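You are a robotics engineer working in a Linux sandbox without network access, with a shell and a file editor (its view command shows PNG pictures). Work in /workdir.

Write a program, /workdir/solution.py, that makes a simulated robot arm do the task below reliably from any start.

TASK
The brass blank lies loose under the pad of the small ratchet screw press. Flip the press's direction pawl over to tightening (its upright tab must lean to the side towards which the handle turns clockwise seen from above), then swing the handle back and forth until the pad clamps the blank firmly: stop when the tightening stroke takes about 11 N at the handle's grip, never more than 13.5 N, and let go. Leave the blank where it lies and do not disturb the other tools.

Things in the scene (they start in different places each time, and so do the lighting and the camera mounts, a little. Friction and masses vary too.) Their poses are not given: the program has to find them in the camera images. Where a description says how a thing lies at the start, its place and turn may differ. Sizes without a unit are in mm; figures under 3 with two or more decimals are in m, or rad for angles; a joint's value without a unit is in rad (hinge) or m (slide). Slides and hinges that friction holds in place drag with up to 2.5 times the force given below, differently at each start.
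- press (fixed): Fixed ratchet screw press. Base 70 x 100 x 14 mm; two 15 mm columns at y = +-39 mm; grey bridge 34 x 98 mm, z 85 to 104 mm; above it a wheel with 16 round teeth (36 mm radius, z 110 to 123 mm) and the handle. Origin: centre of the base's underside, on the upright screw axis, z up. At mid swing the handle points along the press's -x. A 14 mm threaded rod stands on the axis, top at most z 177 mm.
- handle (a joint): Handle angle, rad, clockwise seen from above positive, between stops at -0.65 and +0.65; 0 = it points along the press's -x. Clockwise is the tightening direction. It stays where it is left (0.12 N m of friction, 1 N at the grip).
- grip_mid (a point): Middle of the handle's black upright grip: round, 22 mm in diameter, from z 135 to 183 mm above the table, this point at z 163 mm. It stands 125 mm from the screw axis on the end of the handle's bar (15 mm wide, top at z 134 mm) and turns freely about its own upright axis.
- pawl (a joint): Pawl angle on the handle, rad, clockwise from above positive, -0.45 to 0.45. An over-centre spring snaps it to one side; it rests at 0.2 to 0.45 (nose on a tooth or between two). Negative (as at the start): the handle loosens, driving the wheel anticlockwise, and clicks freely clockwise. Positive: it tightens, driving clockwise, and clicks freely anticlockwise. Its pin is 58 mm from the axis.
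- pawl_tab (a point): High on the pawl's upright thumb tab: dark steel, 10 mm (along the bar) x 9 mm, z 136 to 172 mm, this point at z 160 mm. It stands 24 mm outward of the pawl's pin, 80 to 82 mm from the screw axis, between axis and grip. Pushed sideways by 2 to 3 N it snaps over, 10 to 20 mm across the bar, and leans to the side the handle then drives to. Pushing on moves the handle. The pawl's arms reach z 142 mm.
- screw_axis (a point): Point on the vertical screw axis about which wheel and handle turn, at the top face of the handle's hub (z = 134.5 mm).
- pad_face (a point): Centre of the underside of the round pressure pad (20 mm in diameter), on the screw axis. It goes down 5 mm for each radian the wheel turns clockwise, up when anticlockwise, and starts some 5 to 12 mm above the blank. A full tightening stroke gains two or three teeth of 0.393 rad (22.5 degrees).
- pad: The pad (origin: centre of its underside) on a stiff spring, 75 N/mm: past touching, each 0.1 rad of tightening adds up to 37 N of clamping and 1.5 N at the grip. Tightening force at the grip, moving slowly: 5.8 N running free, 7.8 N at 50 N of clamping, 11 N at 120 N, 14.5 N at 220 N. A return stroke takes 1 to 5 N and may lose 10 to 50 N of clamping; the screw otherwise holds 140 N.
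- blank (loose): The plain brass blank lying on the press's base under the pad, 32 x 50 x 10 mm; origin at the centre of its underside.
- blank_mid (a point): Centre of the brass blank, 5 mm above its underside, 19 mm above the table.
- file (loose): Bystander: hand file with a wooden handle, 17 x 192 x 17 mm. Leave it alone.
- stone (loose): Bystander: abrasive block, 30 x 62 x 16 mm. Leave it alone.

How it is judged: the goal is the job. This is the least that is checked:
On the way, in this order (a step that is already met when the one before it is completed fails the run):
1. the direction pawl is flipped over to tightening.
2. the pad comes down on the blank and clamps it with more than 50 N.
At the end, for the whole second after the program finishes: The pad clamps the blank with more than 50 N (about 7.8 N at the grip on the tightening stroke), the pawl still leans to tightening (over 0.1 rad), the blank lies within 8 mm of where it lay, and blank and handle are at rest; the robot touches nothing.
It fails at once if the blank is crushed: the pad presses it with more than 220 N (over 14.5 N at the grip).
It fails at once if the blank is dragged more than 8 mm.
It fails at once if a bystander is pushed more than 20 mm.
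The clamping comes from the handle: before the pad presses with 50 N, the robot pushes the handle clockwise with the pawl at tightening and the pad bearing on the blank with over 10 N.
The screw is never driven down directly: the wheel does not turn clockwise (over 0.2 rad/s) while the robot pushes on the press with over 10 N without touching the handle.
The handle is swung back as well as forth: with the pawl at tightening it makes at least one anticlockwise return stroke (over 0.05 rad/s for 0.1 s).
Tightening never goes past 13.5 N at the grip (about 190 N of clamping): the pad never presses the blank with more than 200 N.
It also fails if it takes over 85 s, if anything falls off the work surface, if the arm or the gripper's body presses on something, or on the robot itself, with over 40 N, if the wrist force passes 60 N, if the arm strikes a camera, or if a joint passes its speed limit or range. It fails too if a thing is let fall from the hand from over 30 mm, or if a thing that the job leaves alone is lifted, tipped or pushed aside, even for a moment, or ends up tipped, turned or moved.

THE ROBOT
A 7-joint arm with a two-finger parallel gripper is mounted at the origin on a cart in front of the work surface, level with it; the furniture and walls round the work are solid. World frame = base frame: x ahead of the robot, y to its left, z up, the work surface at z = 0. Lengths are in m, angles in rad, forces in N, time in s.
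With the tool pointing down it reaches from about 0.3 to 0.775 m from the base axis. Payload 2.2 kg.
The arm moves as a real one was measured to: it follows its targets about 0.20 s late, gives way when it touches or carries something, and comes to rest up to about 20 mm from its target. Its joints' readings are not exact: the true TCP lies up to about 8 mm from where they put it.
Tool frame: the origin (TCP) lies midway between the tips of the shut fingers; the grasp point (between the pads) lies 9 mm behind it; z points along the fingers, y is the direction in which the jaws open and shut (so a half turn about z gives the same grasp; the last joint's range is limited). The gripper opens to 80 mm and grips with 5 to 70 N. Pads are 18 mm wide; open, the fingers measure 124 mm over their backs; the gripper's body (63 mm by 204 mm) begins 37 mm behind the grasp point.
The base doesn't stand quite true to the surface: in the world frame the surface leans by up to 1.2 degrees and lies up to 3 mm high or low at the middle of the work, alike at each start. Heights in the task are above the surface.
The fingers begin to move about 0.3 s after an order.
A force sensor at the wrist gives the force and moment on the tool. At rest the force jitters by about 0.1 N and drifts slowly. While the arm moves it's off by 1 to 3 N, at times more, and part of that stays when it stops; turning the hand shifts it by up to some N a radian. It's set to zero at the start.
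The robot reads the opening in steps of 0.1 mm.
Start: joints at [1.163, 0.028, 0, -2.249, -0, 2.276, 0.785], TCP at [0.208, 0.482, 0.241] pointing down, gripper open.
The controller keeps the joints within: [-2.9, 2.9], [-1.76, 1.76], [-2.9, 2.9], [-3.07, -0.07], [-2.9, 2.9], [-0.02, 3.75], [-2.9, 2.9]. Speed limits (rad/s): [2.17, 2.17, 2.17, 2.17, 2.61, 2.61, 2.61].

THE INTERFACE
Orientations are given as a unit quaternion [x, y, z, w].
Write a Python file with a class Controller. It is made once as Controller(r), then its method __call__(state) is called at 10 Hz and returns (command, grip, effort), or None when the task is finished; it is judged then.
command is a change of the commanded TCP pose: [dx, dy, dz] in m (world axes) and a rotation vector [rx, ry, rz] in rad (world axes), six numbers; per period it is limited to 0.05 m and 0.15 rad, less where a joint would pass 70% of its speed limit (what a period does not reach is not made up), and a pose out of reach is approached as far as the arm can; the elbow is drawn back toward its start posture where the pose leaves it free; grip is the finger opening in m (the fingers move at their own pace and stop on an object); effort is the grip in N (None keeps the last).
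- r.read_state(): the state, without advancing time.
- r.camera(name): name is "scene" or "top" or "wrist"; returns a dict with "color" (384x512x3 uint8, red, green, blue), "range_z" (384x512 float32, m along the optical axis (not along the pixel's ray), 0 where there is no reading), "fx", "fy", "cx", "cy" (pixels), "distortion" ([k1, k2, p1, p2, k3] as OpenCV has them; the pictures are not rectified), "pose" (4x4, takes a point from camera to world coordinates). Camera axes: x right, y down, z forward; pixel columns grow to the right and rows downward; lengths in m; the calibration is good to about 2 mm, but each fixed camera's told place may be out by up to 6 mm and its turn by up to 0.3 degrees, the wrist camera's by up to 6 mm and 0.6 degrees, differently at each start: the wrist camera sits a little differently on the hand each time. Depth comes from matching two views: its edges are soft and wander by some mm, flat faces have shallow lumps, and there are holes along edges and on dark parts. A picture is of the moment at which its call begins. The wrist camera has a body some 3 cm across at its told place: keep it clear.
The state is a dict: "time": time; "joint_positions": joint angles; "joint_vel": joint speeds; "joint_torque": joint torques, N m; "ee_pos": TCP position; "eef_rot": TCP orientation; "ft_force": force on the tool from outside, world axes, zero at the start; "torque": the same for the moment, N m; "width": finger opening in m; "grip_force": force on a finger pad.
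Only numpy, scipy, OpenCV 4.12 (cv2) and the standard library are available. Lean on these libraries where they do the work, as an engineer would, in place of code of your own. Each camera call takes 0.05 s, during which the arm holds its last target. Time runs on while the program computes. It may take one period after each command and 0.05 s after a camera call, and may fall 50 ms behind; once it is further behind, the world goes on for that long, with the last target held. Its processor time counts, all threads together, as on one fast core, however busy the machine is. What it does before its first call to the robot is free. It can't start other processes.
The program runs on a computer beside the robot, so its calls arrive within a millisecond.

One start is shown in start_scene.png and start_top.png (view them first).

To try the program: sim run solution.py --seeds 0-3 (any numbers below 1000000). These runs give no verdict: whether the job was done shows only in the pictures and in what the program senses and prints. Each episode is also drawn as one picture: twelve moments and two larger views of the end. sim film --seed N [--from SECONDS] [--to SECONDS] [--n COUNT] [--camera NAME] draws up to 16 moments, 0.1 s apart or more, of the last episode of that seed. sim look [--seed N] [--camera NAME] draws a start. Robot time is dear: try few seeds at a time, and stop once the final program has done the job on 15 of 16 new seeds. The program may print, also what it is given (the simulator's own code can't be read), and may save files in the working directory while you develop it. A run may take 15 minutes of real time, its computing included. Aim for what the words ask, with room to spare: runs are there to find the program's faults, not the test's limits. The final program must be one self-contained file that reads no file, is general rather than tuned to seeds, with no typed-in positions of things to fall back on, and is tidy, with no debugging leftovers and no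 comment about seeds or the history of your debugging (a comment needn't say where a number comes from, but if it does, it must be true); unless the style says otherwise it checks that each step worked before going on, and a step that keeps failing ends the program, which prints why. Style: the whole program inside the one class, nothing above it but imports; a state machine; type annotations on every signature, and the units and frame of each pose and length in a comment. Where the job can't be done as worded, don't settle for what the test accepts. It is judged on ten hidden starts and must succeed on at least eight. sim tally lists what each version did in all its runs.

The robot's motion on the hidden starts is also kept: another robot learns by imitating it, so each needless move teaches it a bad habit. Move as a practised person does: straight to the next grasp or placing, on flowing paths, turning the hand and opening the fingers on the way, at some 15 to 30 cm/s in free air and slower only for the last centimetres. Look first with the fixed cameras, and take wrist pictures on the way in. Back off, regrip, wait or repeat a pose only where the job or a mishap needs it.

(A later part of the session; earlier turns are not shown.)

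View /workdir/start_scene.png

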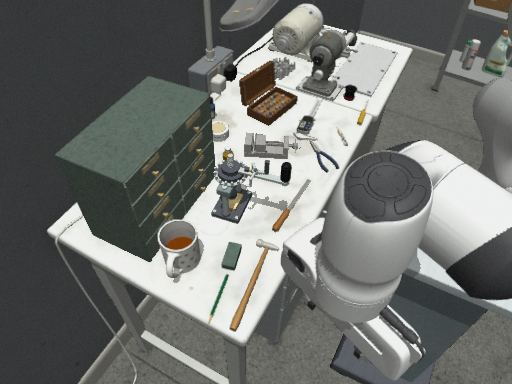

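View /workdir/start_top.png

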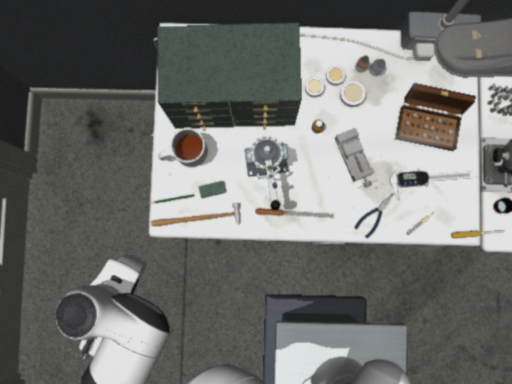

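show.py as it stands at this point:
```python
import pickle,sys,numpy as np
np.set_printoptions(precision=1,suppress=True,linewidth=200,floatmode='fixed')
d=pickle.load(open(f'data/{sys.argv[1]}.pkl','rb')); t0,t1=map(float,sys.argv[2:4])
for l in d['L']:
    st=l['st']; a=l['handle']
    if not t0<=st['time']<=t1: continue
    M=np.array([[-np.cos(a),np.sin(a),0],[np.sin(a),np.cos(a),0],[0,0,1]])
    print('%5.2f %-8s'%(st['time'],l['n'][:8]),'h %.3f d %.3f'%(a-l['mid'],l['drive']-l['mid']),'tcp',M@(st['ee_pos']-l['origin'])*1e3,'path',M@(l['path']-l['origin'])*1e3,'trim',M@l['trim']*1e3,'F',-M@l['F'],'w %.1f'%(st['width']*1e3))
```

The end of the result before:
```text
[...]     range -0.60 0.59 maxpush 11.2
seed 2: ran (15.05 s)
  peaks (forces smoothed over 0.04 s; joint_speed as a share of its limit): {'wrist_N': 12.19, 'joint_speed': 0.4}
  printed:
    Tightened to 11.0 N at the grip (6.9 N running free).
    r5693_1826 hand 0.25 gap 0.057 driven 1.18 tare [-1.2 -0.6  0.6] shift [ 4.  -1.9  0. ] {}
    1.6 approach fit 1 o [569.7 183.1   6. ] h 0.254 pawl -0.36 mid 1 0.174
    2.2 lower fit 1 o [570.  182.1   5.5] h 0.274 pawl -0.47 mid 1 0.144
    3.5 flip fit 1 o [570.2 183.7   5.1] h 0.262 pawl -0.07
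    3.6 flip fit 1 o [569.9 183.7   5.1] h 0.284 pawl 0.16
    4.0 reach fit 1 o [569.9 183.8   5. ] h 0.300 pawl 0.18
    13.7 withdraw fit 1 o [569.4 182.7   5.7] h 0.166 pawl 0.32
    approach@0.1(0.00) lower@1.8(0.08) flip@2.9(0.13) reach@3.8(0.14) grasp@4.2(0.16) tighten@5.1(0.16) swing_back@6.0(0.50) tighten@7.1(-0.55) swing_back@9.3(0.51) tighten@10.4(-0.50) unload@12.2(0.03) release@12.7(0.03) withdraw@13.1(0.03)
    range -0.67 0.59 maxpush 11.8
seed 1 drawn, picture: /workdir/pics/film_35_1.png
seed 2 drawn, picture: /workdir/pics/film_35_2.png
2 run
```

```bash
cd /workdir; python3 show.py r5563_1304 0 16;  python3 show.py r5693_1826 2.8 7.8
```

```bash
cd /workdir; sim film --seed 1 --from 2.4 --to 6.2 --n 16 --camera wrist
```

```text
 0.00 look     h 0.000 d 0.537 tcp [120.4 472.5 237.1] path [120.4 472.5 237.1] trim [0.0 0.0 0.0] F [0.0 0.0 0.0] w 80.5
 0.15 approach h 0.000 d 0.537 tcp [120.4 472.5 237.2] path [119.6 463.5 236.9] trim [ 0.0  0.0 -0.0] F [ 0.1  0.0 -0.1] w 80.5
 0.25 approach h 0.000 d 0.537 tcp [120.4 472.5 237.0] path [118.0 445.6 236.4] trim [0.0 0.0 0.0] F [ 0.3 -0.0  0.5] w 80.5
 0.35 approach h 0.000 d 0.537 tcp [118.6 471.8 235.6] path [115.6 418.7 235.7] trim [0.0 0.0 0.0] F [-0.4 -1.3 -0.9] w 80.5
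 0.45 approach h 0.000 d 0.537 tcp [114.3 464.5 232.6] path [113.1 390.9 235.0] trim [0.0 0.0 0.0] F [-1.0 -2.2 -0.3] w 74.3
 0.55 approach h 0.000 d 0.537 tcp [108.7 447.0 229.6] path [110.6 363.0 234.3] trim [0.0 0.0 0.0] F [ 1.8 -3.4 -1.3] w 70.6
 0.65 approach h 0.000 d 0.537 tcp [102.8 420.6 227.8] path [108.1 335.1 233.5] trim [0.0 0.0 0.0] F [-0.3 -0.8  2.5] w 70.1
 0.75 approach h 0.000 d 0.537 tcp [ 99.0 390.2 227.2] path [105.6 307.2 232.8] trim [0.0 0.0 0.0] F [ 0.4 -0.8  3.8] w 70.0
 0.85 approach h 0.000 d 0.537 tcp [ 97.5 359.6 227.2] path [103.1 279.3 232.1] trim [0.0 0.0 0.0] F [-2.8 -0.1  1.2] w 70.0
 0.95 approach h 0.000 d 0.537 tcp [ 97.1 330.1 227.2] path [100.6 251.5 231.3] trim [0.0 0.0 0.0] F [-1.0 -0.1  0.3] w 70.0
 1.05 approach h 0.000 d 0.537 tcp [ 96.7 301.9 227.2] path [ 98.1 223.6 230.6] trim [0.0 0.0 0.0] F [-3.3 -0.9 -1.6] w 70.0
 1.15 approach h 0.000 d 0.537 tcp [ 96.0 274.3 227.0] path [ 95.6 195.7 229.9] trim [0.0 0.0 0.0] F [-3.9 -0.6  2.5] w 70.0
 1.25 approach h 0.000 d 0.537 tcp [ 94.8 246.2 226.6] path [ 93.1 167.8 229.1] trim [0.0 0.0 0.0] F [-1.4 -0.6 -0.0] w 70.0
 1.35 approach h 0.000 d 0.537 tcp [ 93.2 217.7 226.2] path [ 90.6 140.0 228.4] trim [0.0 0.0 0.0] F [-1.7 -0.5 -0.6] w 70.0
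 1.45 approach h 0.000 d 0.537 tcp [ 91.6 189.0 225.8] path [ 88.1 112.1 227.7] trim [0.0 0.0 0.0] F [ 1.2 -0.5  1.2] w 70.0
 1.55 approach h 0.000 d 0.537 tcp [ 90.5 160.8 225.4] path [ 85.6  84.2 226.9] trim [0.0 0.0 0.0] F [-0.9 -1.4 -0.1] w 70.0
 1.65 approach h 0.000 d 0.537 tcp [ 90.9 133.6 224.7] path [ 83.4  60.0 226.3] trim [0.0 0.0 0.0] F [-1.2 -3.1  1.0] w 70.0
 1.75 approach h 0.000 d 0.537 tcp [ 92.3 107.4 224.6] path [ 81.6  40.3 225.8] trim [0.0 0.0 0.0] F [-2.0 -1.3  1.4] w 70.0
 1.85 approach h -0.430 d 0.179 tcp [ 89.3  93.8 219.0] path [ 80.7  35.8 218.9] trim [0.0 0.0 0.0] F [-0.5 -0.3 -3.2] w 70.0
 2.00 lower    h -0.430 d 0.179 tcp [ 90.6  62.8 220.0] path [ 79.9  23.4 210.5] trim [-1.0  0.5 -0.0] F [-1.5  0.4  0.7] w 70.0
 2.10 lower    h -0.430 d 0.179 tcp [ 90.1  50.5 219.7] path [ 79.3  14.7 204.5] trim [-2.4  0.7 -0.1] F [-1.4 -0.7  0.3] w 70.0
 2.20 lower    h -0.430 d 0.179 tcp [ 89.1  40.5 217.2] path [ 79.1  12.1 202.8] trim [-3.4  0.3  0.2] F [-0.1 -0.6  1.4] w 70.0
 2.30 lower    h -0.430 d 0.179 tcp [ 87.9  31.1 212.4] path [ 79.0  11.3 202.2] trim [-4.0 -0.5 -0.2] F [-0.2  0.2  0.0] w 70.0
 2.40 lower    h -0.420 d 0.173 tcp [ 84.7  24.4 208.2] path [ 78.9  11.3 194.6] trim [-4.4 -1.6 -0.7] F [-1.4  0.6 -0.6] w 70.0
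 2.55 lower    h -0.420 d 0.173 tcp [ 82.4  17.9 202.9] path [ 79.2  11.1 179.6] trim [-5.1 -2.4 -0.5] F [-1.2 -0.5  0.8] w 70.0
 2.65 lower    h -0.420 d 0.173 tcp [ 81.4  16.4 199.7] path [ 79.4  11.0 166.1] trim [-5.8 -3.1  0.3] F [-1.1 -0.7 -0.8] w 70.0
 2.75 lower    h -0.420 d 0.173 tcp [ 80.4  15.6 193.3] path [ 79.5  11.0 159.7] trim [-6.1 -4.0  0.5] F [-1.6 -0.0 -1.5] w 70.0
 2.85 lower    h -0.420 d 0.173 tcp [ 79.6  14.8 183.0] path [ 79.5  10.9 157.8] trim [-6.2 -4.7 -0.2] F [-1.0  0.3 -0.1] w 70.0
 2.95 lower    h -0.420 d 0.173 tcp [ 79.8  14.1 171.2] path [ 79.5  10.9 157.2] trim [-6.3 -5.3 -1.2] F [-2.9 -0.8  0.4] w 70.0
 3.05 lower    h -0.420 d 0.173 tcp [ 80.5  13.6 161.7] path [ 79.6  10.9 157.1] trim [-6.5 -5.9 -1.5] F [-2.1  0.4  1.7] w 70.0
 3.15 flip     h -0.420 d 0.173 tcp [ 80.7  12.8 156.2] path [ 79.6  15.9 157.1] trim [-6.7 -6.2 -1.2] F [-0.9 -0.5  0.4] w 70.0
 3.25 flip     h -0.420 d 0.173 tcp [ 80.4  11.9 154.2] path [ 79.6  20.9 157.0] trim [-6.9 -6.4 -0.6] F [-0.7 -0.3  1.1] w 70.0
 3.35 flip     h -0.420 d 0.173 tcp [ 79.7  12.1 154.1] path [ 79.6  25.9 157.0] trim [-6.9 -6.7 -0.0] F [-2.2  0.1  0.3] w 70.0
 3.45 flip     h -0.420 d 0.173 tcp [ 78.5  14.5 154.1] path [ 79.6  30.9 157.0] trim [-6.7 -6.4  0.6] F [-1.4 -0.5 -0.4] w 70.0
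 3.55 flip     h -0.420 d 0.173 tcp [ 76.7  18.3 154.2] path [ 79.6  35.9 157.0] trim [-6.1 -5.8  1.1] F [-1.0 -0.6  1.1] w 70.0
 3.65 flip     h -0.420 d 0.173 tcp [ 74.6  22.8 154.2] path [ 79.6  39.5 157.0] trim [-5.3 -5.3  1.7] F [-1.4 -0.2  1.6] w 70.0
 3.75 flip     h -0.420 d 0.173 tcp [ 72.7  27.0 154.2] path [ 79.6  40.6 157.0] trim [-4.4 -4.9  2.3] F [-0.2  1.7  0.6] w 70.0
 3.90 flip     h -0.420 d 0.173 tcp [ 72.1  30.6 153.6] path [ 79.6  40.9 157.0] trim [-3.6 -4.3  2.9] F [-1.9  0.1  0.2] w 70.0
 4.05 flip     h -0.420 d 0.173 tcp [ 72.5  34.5 153.2] path [ 79.6  41.0 157.0] trim [-2.8 -3.7  3.7] F [-1.0 -1.0  0.4] w 70.0
 4.20 flip     h -0.420 d 0.173 tcp [ 73.1  37.2 153.6] path [ 79.6  41.0 157.0] trim [-1.9 -3.2  4.4] F [-1.5 -0.2  0.5] w 70.0
 4.35 flip     h -0.420 d 0.173 tcp [ 73.9  37.8 154.5] path [ 79.6  41.0 157.0] trim [-1.0 -2.8  4.9] F [-1.4 -0.6  0.1] w 70.0
 4.50 flip     h -0.418 d 0.173 tcp [ 75.6  36.1 155.2] path [ 82.6  30.4 156.9] trim [-0.1 -2.2  5.2] F [-1.3 -0.4  0.1] w 70.0
 4.65 reach    h -0.418 d 0.173 tcp [ 76.5  36.4 155.9] path [ 86.6  15.9 157.0] trim [ 0.6 -1.7  5.4] F [-1.4 -0.1  0.2] w 70.0
 4.75 reach    h -0.418 d 0.173 tcp [ 77.7  34.4 156.2] path [ 89.8   4.9 157.0] trim [ 1.1 -0.8  5.6] F [-0.5 -1.2 -0.2] w 70.0
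 4.85 reach    h -0.418 d 0.173 tcp [ 80.3  27.1 156.5] path [100.1  -0.6 157.0] trim [ 1.6 -0.1  5.7] F [-0.2 -0.7 -0.2] w 70.0
 4.95 reach    h -0.427 d 0.173 tcp [ 85.1  17.3 156.7] path [113.7   1.5 157.1] trim [ 1.9 -0.1  5.7] F [-2.7 -0.0  0.8] w 70.0
 5.10 grasp    h -0.427 d 0.173 tcp [ 94.4   2.4 156.4] path [120.2   0.5 157.0] trim [1.2 0.6 5.9] F [-0.4 -0.1  0.2] w 70.0
 5.20 grasp    h -0.427 d 0.173 tcp [101.9  -1.1 155.7] path [122.2   0.2 157.0] trim [0.9 1.0 6.1] F [-0.5 -0.1 -0.0] w 70.0
 5.30 grasp    h -0.427 d 0.173 tcp [110.1  -1.2 155.3] path [122.7   0.1 157.0] trim [1.6 1.6 6.5] F [-0.7  0.1 -0.0] w 70.0
 5.40 grasp    h -0.427 d 0.173 tcp [116.3  -0.5 155.9] path [122.9   0.0 157.0] trim [2.4 1.8 6.7] F [-0.4  0.1  0.4] w 63.8
 5.50 grasp    h -0.427 d 0.173 tcp [119.6   0.6 157.2] path [123.0   0.0 157.0] trim [2.9 1.7 6.7] F [ 0.0  0.0 -0.1] w 54.3
 5.60 grasp    h -0.427 d 0.173 tcp [121.3   1.7 158.2] path [123.0   0.0 157.0] trim [3.2 1.3 6.5] F [ 0.3 -0.5  0.1] w 44.4
 5.70 grasp    h -0.427 d 0.173 tcp [122.4   2.5 158.7] path [123.0   0.0 157.0] trim [3.2 1.3 6.5] F [ 0.0 -0.1  0.2] w 34.3
 5.80 grasp    h -0.427 d 0.173 tcp [123.0   2.4 158.9] path [123.0   0.0 157.0] trim [3.2 1.3 6.5] F [0.7 1.0 0.2] w 24.3
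 5.90 grasp    h -0.427 d -0.432 tcp [123.3   2.0 158.9] path [126.2   1.4 163.5] trim [0.0 0.0 0.0] F [1.9 1.3 1.6] w 21.1
 6.00 tighten  h -0.427 d -0.362 tcp [123.3   2.0 158.9] path [125.7  10.3 163.1] trim [0.0 0.0 0.0] F [1.7 1.0 2.2] w 21.1
 6.10 tighten  h -0.427 d -0.287 tcp [123.3   2.0 158.9] path [124.4  19.7 162.8] trim [0.0 0.0 0.0] F [2.1 2.0 2.3] w 21.1
 6.20 tighten  h -0.416 d -0.212 tcp [123.1   2.0 158.8] path [123.1  27.9 163.1] trim [0.0 0.0 0.0] F [-0.9  1.9 -1.8] w 21.1
 6.30 tighten  h -0.380 d -0.137 tcp [123.1   2.1 158.8] path [122.3  32.7 163.2] trim [0.0 0.0 0.0] F [-1.3  4.2 -1.1] w 21.1
 6.40 tighten  h -0.345 d -0.062 tcp [123.0   2.1 158.9] path [121.1  37.8 163.5] trim [0.0 0.0 0.0] F [-0.5  6.1 -1.9] w 21.1
 6.50 tighten  h -0.299 d 0.013 tcp [122.9   2.2 159.0] path [120.2  41.4 163.5] trim [0.0 0.0 0.0] F [-0.5  8.7  0.2] w 21.1
 6.60 tighten  h -0.233 d 0.082 tcp [122.9   2.3 159.0] path [120.3  41.9 163.4] trim [0.0 0.0 0.0] F [-0.4  7.3  0.7] w 21.1
 6.70 tighten  h -0.156 d 0.137 tcp [122.8   2.4 159.1] path [121.7  39.4 163.5] trim [0.0 0.0 0.0] F [-2.5  8.4 -1.2] w 21.1
 6.80 tighten  h -0.080 d 0.211 tcp [122.8   2.5 159.2] path [122.0  39.2 163.4] trim [0.0 0.0 0.0] F [-0.2  5.6  1.1] w 21.1
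 6.90 tighten  h -0.013 d 0.286 tcp [122.9   2.5 159.4] path [121.3  40.1 162.7] trim [0.0 0.0 0.0] F [3.9 6.5 4.6] w 21.1
 7.00 tighten  h 0.043 d 0.361 tcp [123.0   2.6 159.4] path [120.0  42.2 162.1] trim [0.0 0.0 0.0] F [5.1 7.1 4.1] w 21.1
 7.10 tighten  h 0.098 d 0.436 tcp [123.2   2.6 159.5] path [118.5  44.4 161.5] trim [0.0 0.0 0.0] F [5.7 6.5 3.5] w 21.1
 7.20 tighten  h 0.158 d 0.511 tcp [123.2   2.6 159.5] path [117.4  45.9 161.0] trim [0.0 0.0 0.0] F [4.6 6.7 3.5] w 21.1
 7.30 tighten  h 0.223 d 0.583 tcp [123.2   2.6 159.6] path [116.7  46.6 160.7] trim [0.0 0.0 0.0] F [3.7 8.3 2.4] w 21.1
 7.40 tighten  h 0.292 d 0.649 tcp [123.3   2.6 159.7] path [116.6  46.1 160.5] trim [0.0 0.0 0.0] F [2.8 7.7 0.7] w 21.1
 7.50 tighten  h 0.363 d 0.703 tcp [123.4   2.6 159.8] path [117.2  44.0 160.7] trim [0.0 0.0 0.0] F [ 2.0  7.2 -1.2] w 21.1
 7.60 tighten  h 0.432 d 0.740 tcp [123.6   2.6 159.9] path [118.5  40.2 160.8] trim [0.0 0.0 0.0] F [ 1.2  6.4 -0.4] w 21.1
 7.70 tighten  h 0.496 d 0.740 tcp [123.7   2.6 159.9] path [120.7  32.4 161.0] trim [0.0 0.0 0.0] F [ 0.8  7.0 -1.7] w 21.1
 7.80 swing_ba h 0.551 d 0.670 tcp [123.9   2.5 160.0] path [123.7  17.2 161.5] trim [0.0 0.0 0.0] F [-0.1  6.5 -3.3] w 21.1
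 7.90 swing_ba h 0.588 d 0.530 tcp [123.9   2.5 160.0] path [124.4  -4.6 161.9] trim [0.0 0.0 0.0] F [ 0.3  5.3 -2.6] w 21.1
 8.00 swing_ba h 0.594 d 0.380 tcp [124.0   2.5 160.0] path [121.7 -23.8 162.4] trim [0.0 0.0 0.0] F [ 0.2  4.7 -2.9] w 21.1
 8.10 swing_ba h 0.588 d 0.230 tcp [123.9   2.5 159.9] path [116.8 -40.9 162.9] trim [0.0 0.0 0.0] F [-0.8 -0.3 -3.9] w 21.1
 8.20 swing_ba h 0.551 d 0.080 tcp [123.6   2.5 159.9] path [111.4 -53.9 163.4] trim [0.0 0.0 0.0] F [-2.8 -5.1 -2.8] w 21.1
 8.30 swing_ba h 0.465 d -0.070 tcp [123.3   2.6 159.8] path [108.2 -61.3 164.1] trim [0.0 0.0 0.0] F [-6.4 -5.1 -5.1] w 21.1
 8.40 swing_ba h 0.332 d -0.220 tcp [122.9   2.6 159.7] path [107.4 -63.4 164.8] trim [0.0 0.0 0.0] F [-4.5 -3.6 -4.6] w 21.1
 8.50 swing_ba h 0.165 d -0.370 tcp [122.7   2.6 159.5] path [108.5 -61.8 164.9] trim [0.0 0.0 0.0] F [-3.6 -2.9 -0.9] w 21.1
 8.60 swing_ba h -0.020 d -0.520 tcp [122.7   2.5 159.4] path [110.4 -58.2 164.6] trim [0.0 0.0 0.0] F [-1.3 -4.8  2.5] w 21.1
 8.70 swing_ba h -0.197 d -0.641 tcp [123.2   2.3 159.4] path [111.5 -51.2 162.5] trim [0.0 0.0 0.0] F [12.5 -0.8 14.1] w 21.1
 8.80 swing_ba h -0.347 d -0.692 tcp [123.2   2.1 159.2] path [114.8 -39.7 161.4] trim [0.0 0.0 0.0] F [ 7.6 -0.4  7.3] w 21.1
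 8.90 tighten  h -0.461 d -0.672 tcp [123.3   1.9 159.0] path [118.8 -24.0 160.7] trim [0.0 0.0 0.0] F [ 1.8 -1.4  4.2] w 21.1
 9.00 tighten  h -0.546 d -0.597 tcp [123.4   1.8 158.9] path [121.2  -4.5 160.5] trim [0.0 0.0 0.0] F [ 0.8 -0.7  1.4] w 21.1
 9.10 tighten  h -0.594 d -0.522 tcp [123.6   1.7 158.8] path [120.9  10.5 160.5] trim [0.0 0.0 0.0] F [ 0.4 -0.1 -0.2] w 21.1
 9.20 tighten  h -0.599 d -0.447 tcp [123.5   1.7 158.8] path [120.0  20.3 160.7] trim [0.0 0.0 0.0] F [-1.4  2.0 -0.8] w 21.1
 9.30 tighten  h -0.593 d -0.372 tcp [123.4   1.7 158.7] path [119.1  28.9 161.4] trim [0.0 0.0 0.0] F [-4.5  2.5 -5.3] w 21.1
 9.40 tighten  h -0.566 d -0.297 tcp [123.3   1.7 158.7] path [118.4  34.9 162.1] trim [0.0 0.0 0.0] F [-5.3  2.4 -4.3] w 21.1
 9.50 tighten  h -0.507 d -0.222 tcp [123.2   1.8 158.7] path [118.7  37.1 162.6] trim [0.0 0.0 0.0] F [-4.7  2.6 -3.4] w 21.1
 9.60 tighten  h -0.424 d -0.147 tcp [123.1   2.0 158.8] path [119.5  36.5 163.1] trim [0.0 0.0 0.0] F [-2.6  1.2 -3.1] w 21.1
 9.70 tighten  h -0.336 d -0.072 tcp [123.0   2.1 158.9] path [120.2  35.0 163.4] trim [0.0 0.0 0.0] F [-0.9  2.5 -2.1] w 21.1
 9.80 tighten  h -0.254 d 0.003 tcp [122.9   2.3 159.0] path [120.8  34.3 163.8] trim [0.0 0.0 0.0] F [-1.0  2.9 -2.7] w 21.1
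 9.90 tighten  h -0.189 d 0.078 tcp [122.9   2.3 159.1] path [120.7  35.6 163.7] trim [0.0 0.0 0.0] F [-0.6  7.5  0.4] w 21.1
10.00 tighten  h -0.151 d 0.153 tcp [122.8   2.4 159.1] path [119.5  40.2 163.7] trim [0.0 0.0 0.0] F [-0.4  8.0 -0.1] w 21.1
10.10 tighten  h -0.104 d 0.211 tcp [122.7   2.4 159.1] path [119.3  41.7 163.9] trim [0.0 0.0 0.0] F [-0.5  8.2 -1.3] w 21.1
10.20 tighten  h -0.040 d 0.273 tcp [122.8   2.5 159.2] path [119.5  41.4 164.1] trim [0.0 0.0 0.0] F [ 0.1  7.0 -1.4] w 21.1
10.30 tighten  h 0.033 d 0.337 tcp [123.0   2.6 159.4] path [119.0  40.1 163.4] trim [0.0 0.0 0.0] F [6.9 7.7 5.0] w 21.1
10.40 tighten  h 0.098 d 0.412 tcp [123.1   2.6 159.5] path [117.8  41.0 162.5] trim [0.0 0.0 0.0] F [7.3 6.4 5.6] w 21.1
10.50 tighten  h 0.153 d 0.487 tcp [123.1   2.6 159.6] path [116.2  43.1 162.0] trim [0.0 0.0 0.0] F [6.2 6.7 3.9] w 21.1
10.60 tighten  h 0.206 d 0.562 tcp [123.1   2.6 159.6] path [114.8  45.4 161.6] trim [0.0 0.0 0.0] F [4.5 7.1 2.2] w 21.1
10.70 tighten  h 0.266 d 0.636 tcp [123.2   2.6 159.7] path [114.1  47.0 161.6] trim [0.0 0.0 0.0] F [1.6 7.5 0.2] w 21.1
10.80 tighten  h 0.333 d 0.698 tcp [123.3   2.6 159.8] path [114.6  46.3 161.5] trim [0.0 0.0 0.0] F [-0.0  5.9  0.6] w 21.1
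10.90 tighten  h 0.405 d 0.741 tcp [123.4   2.6 159.9] path [115.9  43.0 161.7] trim [0.0 0.0 0.0] F [ 0.4  6.2 -1.2] w 21.1
11.00 tighten  h 0.476 d 0.741 tcp [123.6   2.6 159.9] path [118.6  34.6 161.9] trim [0.0 0.0 0.0] F [ 0.5  7.4 -1.2] w 21.1
11.10 swing_ba h 0.539 d 0.671 tcp [123.7   2.6 160.0] path [122.1  18.7 162.2] trim [0.0 0.0 0.0] F [-0.7  6.6 -2.1] w 21.1
11.20 swing_ba h 0.578 d 0.531 tcp [123.8   2.5 160.0] path [123.2  -3.2 162.7] trim [0.0 0.0 0.0] F [-0.8  6.1 -3.3] w 21.1
11.30 swing_ba h 0.584 d 0.381 tcp [123.9   2.5 160.0] path [121.0 -22.2 163.1] trim [0.0 0.0 0.0] F [-0.7  6.2 -2.7] w 21.1
11.40 swing_ba h 0.577 d 0.231 tcp [123.8   2.5 159.9] path [116.4 -39.1 163.6] trim [0.0 0.0 0.0] F [-1.0  0.5 -3.1] w 21.1
11.50 swing_ba h 0.541 d 0.081 tcp [123.6   2.6 159.9] path [111.2 -52.1 164.0] trim [0.0 0.0 0.0] F [-2.7 -3.2 -2.7] w 21.1
11.60 swing_ba h 0.459 d -0.069 tcp [123.2   2.6 159.8] path [107.8 -59.9 164.4] trim [0.0 0.0 0.0] F [-6.7 -3.9 -3.3] w 21.1
11.70 swing_ba h 0.332 d -0.219 tcp [122.9   2.6 159.7] path [106.9 -62.9 164.7] trim [0.0 0.0 0.0] F [-6.9 -3.4 -1.9] w 21.1
11.80 swing_ba h 0.170 d -0.369 tcp [122.7   2.6 159.5] path [107.8 -61.9 165.1] trim [0.0 0.0 0.0] F [-3.8 -4.0 -2.1] w 21.1
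11.90 swing_ba h -0.012 d -0.519 tcp [122.6   2.5 159.4] path [109.5 -58.7 165.3] trim [0.0 0.0 0.0] F [-1.8 -3.6 -1.8] w 21.1
12.00 swing_ba h -0.190 d -0.641 tcp [123.2   2.3 159.4] path [110.6 -51.8 163.3] trim [0.0 0.0 0.0] F [12.7  1.1 13.6] w 21.1
12.10 swing_ba h -0.343 d -0.694 tcp [123.2   2.1 159.2] path [113.7 -40.2 161.9] trim [0.0 0.0 0.0] F [ 9.5 -1.2  9.5] w 21.1
12.20 tighten  h -0.459 d -0.677 tcp [123.2   1.9 159.1] path [117.6 -24.5 161.6] trim [0.0 0.0 0.0] F [ 3.2 -2.4  1.9] w 21.1
12.30 tighten  h -0.546 d -0.602 tcp [123.4   1.8 158.9] path [120.0  -5.0 161.6] trim [0.0 0.0 0.0] F [ 1.4 -0.5  0.1] w 21.1
12.40 tighten  h -0.595 d -0.527 tcp [123.6   1.7 158.9] path [119.8  10.0 161.7] trim [0.0 0.0 0.0] F [-0.1  0.1 -0.9] w 21.1
12.50 tighten  h -0.601 d -0.452 tcp [123.5   1.7 158.8] path [119.0  19.8 161.8] trim [0.0 0.0 0.0] F [-1.7  1.4 -0.6] w 21.1
12.60 tighten  h -0.596 d -0.377 tcp [123.4   1.7 158.7] path [118.2  28.4 162.6] trim [0.0 0.0 0.0] F [-5.1  2.1 -5.2] w 21.1
12.70 tighten  h -0.570 d -0.302 tcp [123.3   1.7 158.7] path [117.6  34.6 163.5] trim [0.0 0.0 0.0] F [-5.8  2.7 -6.1] w 21.1
12.80 tighten  h -0.513 d -0.227 tcp [123.2   1.8 158.8] path [117.8  37.0 164.0] trim [0.0 0.0 0.0] F [-4.8  3.1 -3.7] w 21.1
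12.90 tighten  h -0.433 d -0.152 tcp [123.1   2.0 158.8] path [118.2  36.6 164.3] trim [0.0 0.0 0.0] F [-0.8  3.2 -2.0] w 21.1
13.00 tighten  h -0.346 d -0.077 tcp [123.0   2.1 158.9] path [119.1  35.4 164.6] trim [0.0 0.0 0.0] F [-2.3  3.3 -1.7] w 21.1
13.10 tighten  h -0.262 d -0.002 tcp [122.9   2.2 159.0] path [119.8  34.5 164.7] trim [0.0 0.0 0.0] F [-1.1  0.8 -0.5] w 21.1
13.20 tighten  h -0.201 d 0.073 tcp [122.9   2.3 159.1] path [119.5  36.3 164.6] trim [0.0 0.0 0.0] F [-0.6  7.9  0.3] w 21.1
13.30 tighten  h -0.174 d 0.148 tcp [122.8   2.4 159.1] path [118.0  42.0 164.7] trim [0.0 0.0 0.0] F [-0.8  9.5 -0.4] w 21.1
13.40 tighten  h -0.139 d 0.177 tcp [122.7   2.4 159.1] path [118.7  41.6 164.8] trim [0.0 0.0 0.0] F [-2.9 11.0 -1.1] w 21.1
13.50 tighten  h -0.088 d 0.191 tcp [122.7   2.5 159.2] path [120.7  37.3 165.1] trim [0.0 0.0 0.0] F [-3.6 10.2 -1.8] w 21.1
13.60 tighten  h -0.033 d 0.204 tcp [122.8   2.5 159.3] path [122.4  32.2 165.0] trim [0.0 0.0 0.0] F [-1.1 10.9  0.6] w 21.1
13.70 tighten  h 0.003 d 0.217 tcp [122.9   2.5 159.4] path [122.7  29.4 164.2] trim [0.0 0.0 0.0] F [ 2.6 10.4  5.1] w 21.1
13.80 tighten  h 0.014 d 0.217 tcp [122.9   2.5 159.4] path [122.6  27.9 163.6] trim [0.0 0.0 0.0] F [ 3.0 11.2  4.4] w 21.1
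13.90 unload   h 0.015 d 0.157 tcp [122.9   2.5 159.4] path [123.6  20.3 163.0] trim [0.0 0.0 0.0] F [ 2.3 11.1  3.7] w 21.1
14.00 unload   h 0.015 d 0.097 tcp [122.9   2.5 159.4] path [124.1  12.8 162.6] trim [0.0 0.0 0.0] F [ 2.0 11.0  3.0] w 21.1
14.10 unload   h 0.014 d 0.037 tcp [122.9   2.5 159.4] path [124.3   5.4 162.4] trim [0.0 0.0 0.0] F [1.4 8.4 1.5] w 21.1
14.20 unload   h 0.010 d 0.010 tcp [122.9   2.5 159.3] path [124.1   2.5 162.3] trim [0.0 0.0 0.0] F [1.7 5.7 0.2] w 21.1
14.30 unload   h -0.001 d -0.001 tcp [122.8   2.5 159.3] path [124.1   2.5 162.5] trim [0.0 0.0 0.0] F [-0.4  2.4 -1.2] w 21.1
14.40 unload   h -0.006 d -0.006 tcp [122.8   2.5 159.2] path [124.2   2.5 162.8] trim [0.0 0.0 0.0] F [-1.1  0.9 -2.0] w 21.1
14.50 release  h -0.006 d -0.006 tcp [122.9   2.7 159.2] path [124.2   2.5 162.8] trim [0.0 0.0 0.0] F [-0.1 -0.7  0.6] w 27.3
14.60 release  h -0.006 d -0.006 tcp [123.0   3.2 159.1] path [124.2   2.5 171.8] trim [ 0.3 -0.1  0.7] F [ 0.5 -0.4  0.2] w 33.9
14.70 withdraw h -0.006 d -0.006 tcp [123.0   3.3 159.1] path [124.2   2.5 189.8] trim [ 0.5 -0.3  1.5] F [ 0.7 -0.3  0.1] w 34.8
14.80 withdraw h -0.006 d -0.006 tcp [122.5   3.3 160.6] path [124.2   2.5 206.6] trim [ 0.5 -0.3  1.5] F [0.8 0.1 0.7] w 34.9
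14.90 withdraw h -0.006 d -0.006 tcp [122.4   4.2 167.0] path [124.2   2.5 218.7] trim [ 0.5 -0.3  1.5] F [0.3 0.9 0.9] w 35.0
15.00 withdraw h -0.006 d -0.006 tcp [122.2   5.8 180.0] path [124.2   2.5 223.1] trim [ 0.9 -0.9  2.5] F [ 1.0  1.1 -1.0] w 35.0
15.10 withdraw h -0.006 d -0.006 tcp [121.5   6.9 196.7] path [124.2   2.5 224.4] trim [ 1.5 -1.8  3.5] F [-0.4  1.1 -1.0] w 35.0
15.20 withdraw h -0.006 d -0.006 tcp [121.9   6.8 211.1] path [124.2   2.5 224.8] trim [ 1.9 -2.7  4.5] F [-0.0  0.7  0.8] w 35.0
15.30 withdraw h -0.006 d -0.006 tcp [122.4   6.6 219.4] path [123.5   3.1 224.4] trim [ 2.1 -3.4  5.1] F [-0.2 -0.9  0.0] w 35.0
 2.85 flip     h 0.130 d -0.144 tcp [ 81.1  10.6 157.4] path [ 79.7  15.9 157.1] trim [-7.2  6.0  0.6] F [-1.5  0.6  0.7] w 70.0
 2.95 flip     h 0.130 d -0.144 tcp [ 80.0  11.2 156.2] path [ 79.7  20.9 157.1] trim [-7.2  6.0  0.8] F [-0.9  1.3  0.3] w 70.0
 3.05 flip     h 0.130 d -0.144 tcp [ 79.1  13.1 156.8] path [ 79.7  25.9 157.0] trim [-7.1  5.6  0.8] F [-0.5  2.0 -0.1] w 70.0
 3.15 flip     h 0.130 d -0.144 tcp [ 78.6  17.0 158.0] path [ 79.7  30.9 157.0] trim [-6.9  5.3  0.7] F [ 0.1  1.0 -0.6] w 70.0
 3.25 flip     h 0.130 d -0.144 tcp [ 78.5  21.7 158.6] path [ 79.7  35.9 157.0] trim [-6.7  5.2  0.4] F [-1.3  2.4 -0.4] w 70.0
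 3.35 flip     h 0.130 d -0.144 tcp [ 78.5  25.3 158.1] path [ 79.7  39.5 157.0] trim [-6.4  5.3  0.1] F [-0.3  3.2 -0.9] w 70.0
 3.45 flip     h 0.118 d -0.144 tcp [ 77.9  28.5 157.9] path [ 79.2  40.4 157.1] trim [-6.3  5.6  0.0] F [-1.5  1.7 -0.1] w 70.0
 3.60 flip     h 0.140 d -0.144 tcp [ 78.1  33.3 157.4] path [ 82.2  31.4 157.0] trim [-5.8  5.8  0.0] F [-0.9  2.1 -0.3] w 70.0
 3.75 reach    h 0.140 d -0.144 tcp [ 77.4  35.0 156.5] path [ 86.2  17.0 157.0] trim [-5.4  6.2  0.2] F [-1.1  2.6 -1.0] w 70.0
 3.85 reach    h 0.140 d -0.144 tcp [ 77.3  34.8 156.2] path [ 89.5   5.6 157.0] trim [-4.9  7.0  0.4] F [-1.3  1.3 -1.0] w 70.0
 3.95 reach    h 0.140 d -0.144 tcp [ 77.7  32.5 154.8] path [ 99.6  -0.2 157.0] trim [-4.0  6.8  0.8] F [-0.1 -0.5 -0.9] w 70.0
 4.05 reach    h 0.156 d -0.144 tcp [ 80.0  24.5 151.6] path [113.2  -1.9 157.1] trim [-3.3  5.6  1.8] F [1.8 0.9 1.1] w 70.0
 4.20 grasp    h 0.156 d -0.144 tcp [ 86.9  13.1 149.2] path [120.1  -0.5 157.0] trim [-2.6  4.4  2.8] F [-0.5  0.5 -0.1] w 70.0
 4.30 grasp    h 0.156 d -0.144 tcp [ 94.0   8.5 149.8] path [122.1  -0.1 157.0] trim [-1.9  3.1  3.8] F [0.4 0.0 0.2] w 70.0
 4.40 grasp    h 0.156 d -0.144 tcp [103.0   6.1 151.3] path [122.7   0.0 157.0] trim [-1.3  1.9  4.8] F [-0.7  0.4  0.1] w 70.0
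 4.50 grasp    h 0.156 d -0.144 tcp [110.9   5.4 153.2] path [122.9   0.1 157.0] trim [-0.5  1.1  5.6] F [-1.0 -0.5 -0.7] w 63.8
 4.60 grasp    h 0.156 d -0.144 tcp [115.7   4.6 155.1] path [123.0   0.1 157.0] trim [0.3 0.3 5.9] F [ 0.5  0.2 -0.0] w 54.3
 4.70 grasp    h 0.156 d -0.144 tcp [118.1   3.5 156.6] path [123.0   0.1 157.0] trim [ 1.2 -0.4  6.0] F [ 0.3  0.4 -0.1] w 44.4
 4.80 grasp    h 0.156 d -0.144 tcp [119.5   2.5 157.4] path [123.0   0.1 157.0] trim [ 1.2 -0.4  6.0] F [ 0.7 -0.5  0.8] w 34.3
 4.90 grasp    h 0.156 d -0.144 tcp [120.7   1.5 157.7] path [123.0   0.1 157.0] trim [ 1.2 -0.4  6.0] F [0.5 0.6 0.9] w 24.3
 5.00 grasp    h 0.156 d 0.145 tcp [121.0   1.1 157.7] path [124.2  -0.3 163.0] trim [0.0 0.0 0.0] F [ 2.9 -1.4  4.2] w 21.2
 5.10 tighten  h 0.156 d 0.215 tcp [121.0   1.1 157.7] path [123.5   8.7 162.5] trim [0.0 0.0 0.0] F [ 3.3 -1.3  3.5] w 21.2
 5.20 tighten  h 0.156 d 0.290 tcp [121.0   1.1 157.7] path [122.0  18.1 162.0] trim [0.0 0.0 0.0] F [ 3.4 -1.1  3.1] w 21.2
 5.30 tighten  h 0.157 d 0.365 tcp [121.1   1.1 157.8] path [119.8  27.2 161.5] trim [0.0 0.0 0.0] F [4.4 1.6 3.5] w 21.2
 5.40 tighten  h 0.168 d 0.440 tcp [121.0   1.1 157.9] path [117.3  35.0 160.9] trim [0.0 0.0 0.0] F [3.6 2.0 4.1] w 21.2
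 5.50 tighten  h 0.208 d 0.515 tcp [121.0   1.3 157.9] path [115.8  39.3 160.3] trim [0.0 0.0 0.0] F [2.2 3.1 3.9] w 21.2
 5.60 tighten  h 0.273 d 0.590 tcp [120.9   1.5 158.0] path [115.3  40.6 160.0] trim [0.0 0.0 0.0] F [1.7 1.0 2.2] w 21.2
 5.70 tighten  h 0.346 d 0.649 tcp [120.8   1.8 158.1] path [115.7  39.1 159.7] trim [0.0 0.0 0.0] F [2.1 1.6 1.8] w 21.2
 5.80 tighten  h 0.419 d 0.689 tcp [120.7   2.1 158.2] path [116.8  35.4 159.4] trim [0.0 0.0 0.0] F [0.9 1.5 1.7] w 21.2
 5.90 tighten  h 0.466 d 0.689 tcp [120.6   2.2 158.3] path [118.4  29.9 159.3] trim [0.0 0.0 0.0] F [-0.1  5.8  1.0] w 21.2
 6.00 swing_ba h 0.504 d 0.619 tcp [120.6   2.4 158.3] path [121.0  16.7 159.5] trim [0.0 0.0 0.0] F [-1.7  7.0 -1.2] w 21.2
 6.10 swing_ba h 0.534 d 0.479 tcp [120.6   2.5 158.3] path [122.0  -4.5 159.8] trim [0.0 0.0 0.0] F [-2.0  5.6 -1.9] w 21.2
 6.20 swing_ba h 0.541 d 0.329 tcp [120.6   2.5 158.3] path [119.5 -24.0 160.0] trim [0.0 0.0 0.0] F [-0.7  4.0 -1.7] w 21.2
 6.30 swing_ba h 0.534 d 0.179 tcp [120.6   2.5 158.1] path [114.4 -41.2 160.4] trim [0.0 0.0 0.0] F [ 0.6 -1.0 -2.5] w 21.2
 6.40 swing_ba h 0.499 d 0.029 tcp [120.5   2.4 158.0] path [108.7 -54.7 160.7] trim [0.0 0.0 0.0] F [-1.6 -2.8 -2.0] w 21.2
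 6.50 swing_ba h 0.418 d -0.121 tcp [120.4   2.1 157.9] path [104.7 -62.7 161.1] trim [0.0 0.0 0.0] F [-2.6 -3.3 -2.6] w 21.2
 6.60 swing_ba h 0.295 d -0.271 tcp [120.4   1.6 157.8] path [103.2 -66.4 161.4] trim [0.0 0.0 0.0] F [-4.4 -1.5 -1.9] w 21.2
 6.70 swing_ba h 0.143 d -0.421 tcp [120.6   1.0 157.6] path [103.7 -67.3 161.5] trim [0.0 0.0 0.0] F [-4.9 -4.3 -0.8] w 21.2
 6.80 swing_ba h -0.026 d -0.571 tcp [121.0   0.3 157.4] path [105.3 -66.0 161.7] trim [0.0 0.0 0.0] F [-2.5 -4.7 -1.1] w 21.2
 6.90 swing_ba h -0.202 d -0.690 tcp [121.5  -0.4 157.2] path [109.4 -60.8 161.9] trim [0.0 0.0 0.0] F [-4.1 -2.2 -1.5] w 21.2
 7.00 swing_ba h -0.382 d -0.740 tcp [122.1  -1.2 157.0] path [116.4 -46.2 161.7] trim [0.0 0.0 0.0] F [ 0.2 -1.3  1.3] w 21.2
 7.10 tighten  h -0.546 d -0.719 tcp [122.9  -1.8 157.0] path [122.2 -23.9 160.9] trim [0.0 0.0 0.0] F [ 4.1 -1.2  5.3] w 21.2
 7.20 tighten  h -0.659 d -0.644 tcp [123.5  -2.2 156.9] path [123.4  -0.3 160.0] trim [0.0 0.0 0.0] F [6.5 0.8 6.0] w 21.2
 7.30 tighten  h -0.670 d -0.569 tcp [123.4  -2.2 156.9] path [122.7  10.5 159.7] trim [0.0 0.0 0.0] F [ 0.4 -0.9  1.7] w 21.2
 7.40 tighten  h -0.668 d -0.494 tcp [123.3  -2.2 156.9] path [121.5  19.6 159.6] trim [0.0 0.0 0.0] F [-0.3  2.5  0.7] w 21.2
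 7.50 tighten  h -0.653 d -0.419 tcp [123.1  -2.2 156.8] path [120.5  27.4 160.1] trim [0.0 0.0 0.0] F [-4.0  3.3 -3.4] w 21.2
 7.60 tighten  h -0.606 d -0.344 tcp [122.9  -2.0 156.8] path [120.1  31.2 160.8] trim [0.0 0.0 0.0] F [-3.6  3.6 -4.2] w 21.2
 7.70 tighten  h -0.531 d -0.269 tcp [122.7  -1.7 156.9] path [120.3  31.5 161.0] trim [0.0 0.0 0.0] F [-2.3  1.9 -1.6] w 21.2
 7.80 tighten  h -0.444 d -0.194 tcp [122.5  -1.4 157.0] path [120.6  30.4 161.3] trim [0.0 0.0 0.0] F [-0.4  1.7 -1.6] w 21.2
```

```text
picture: /workdir/pics/part_0_1.png
```

View /workdir/pics/part_0_1.png

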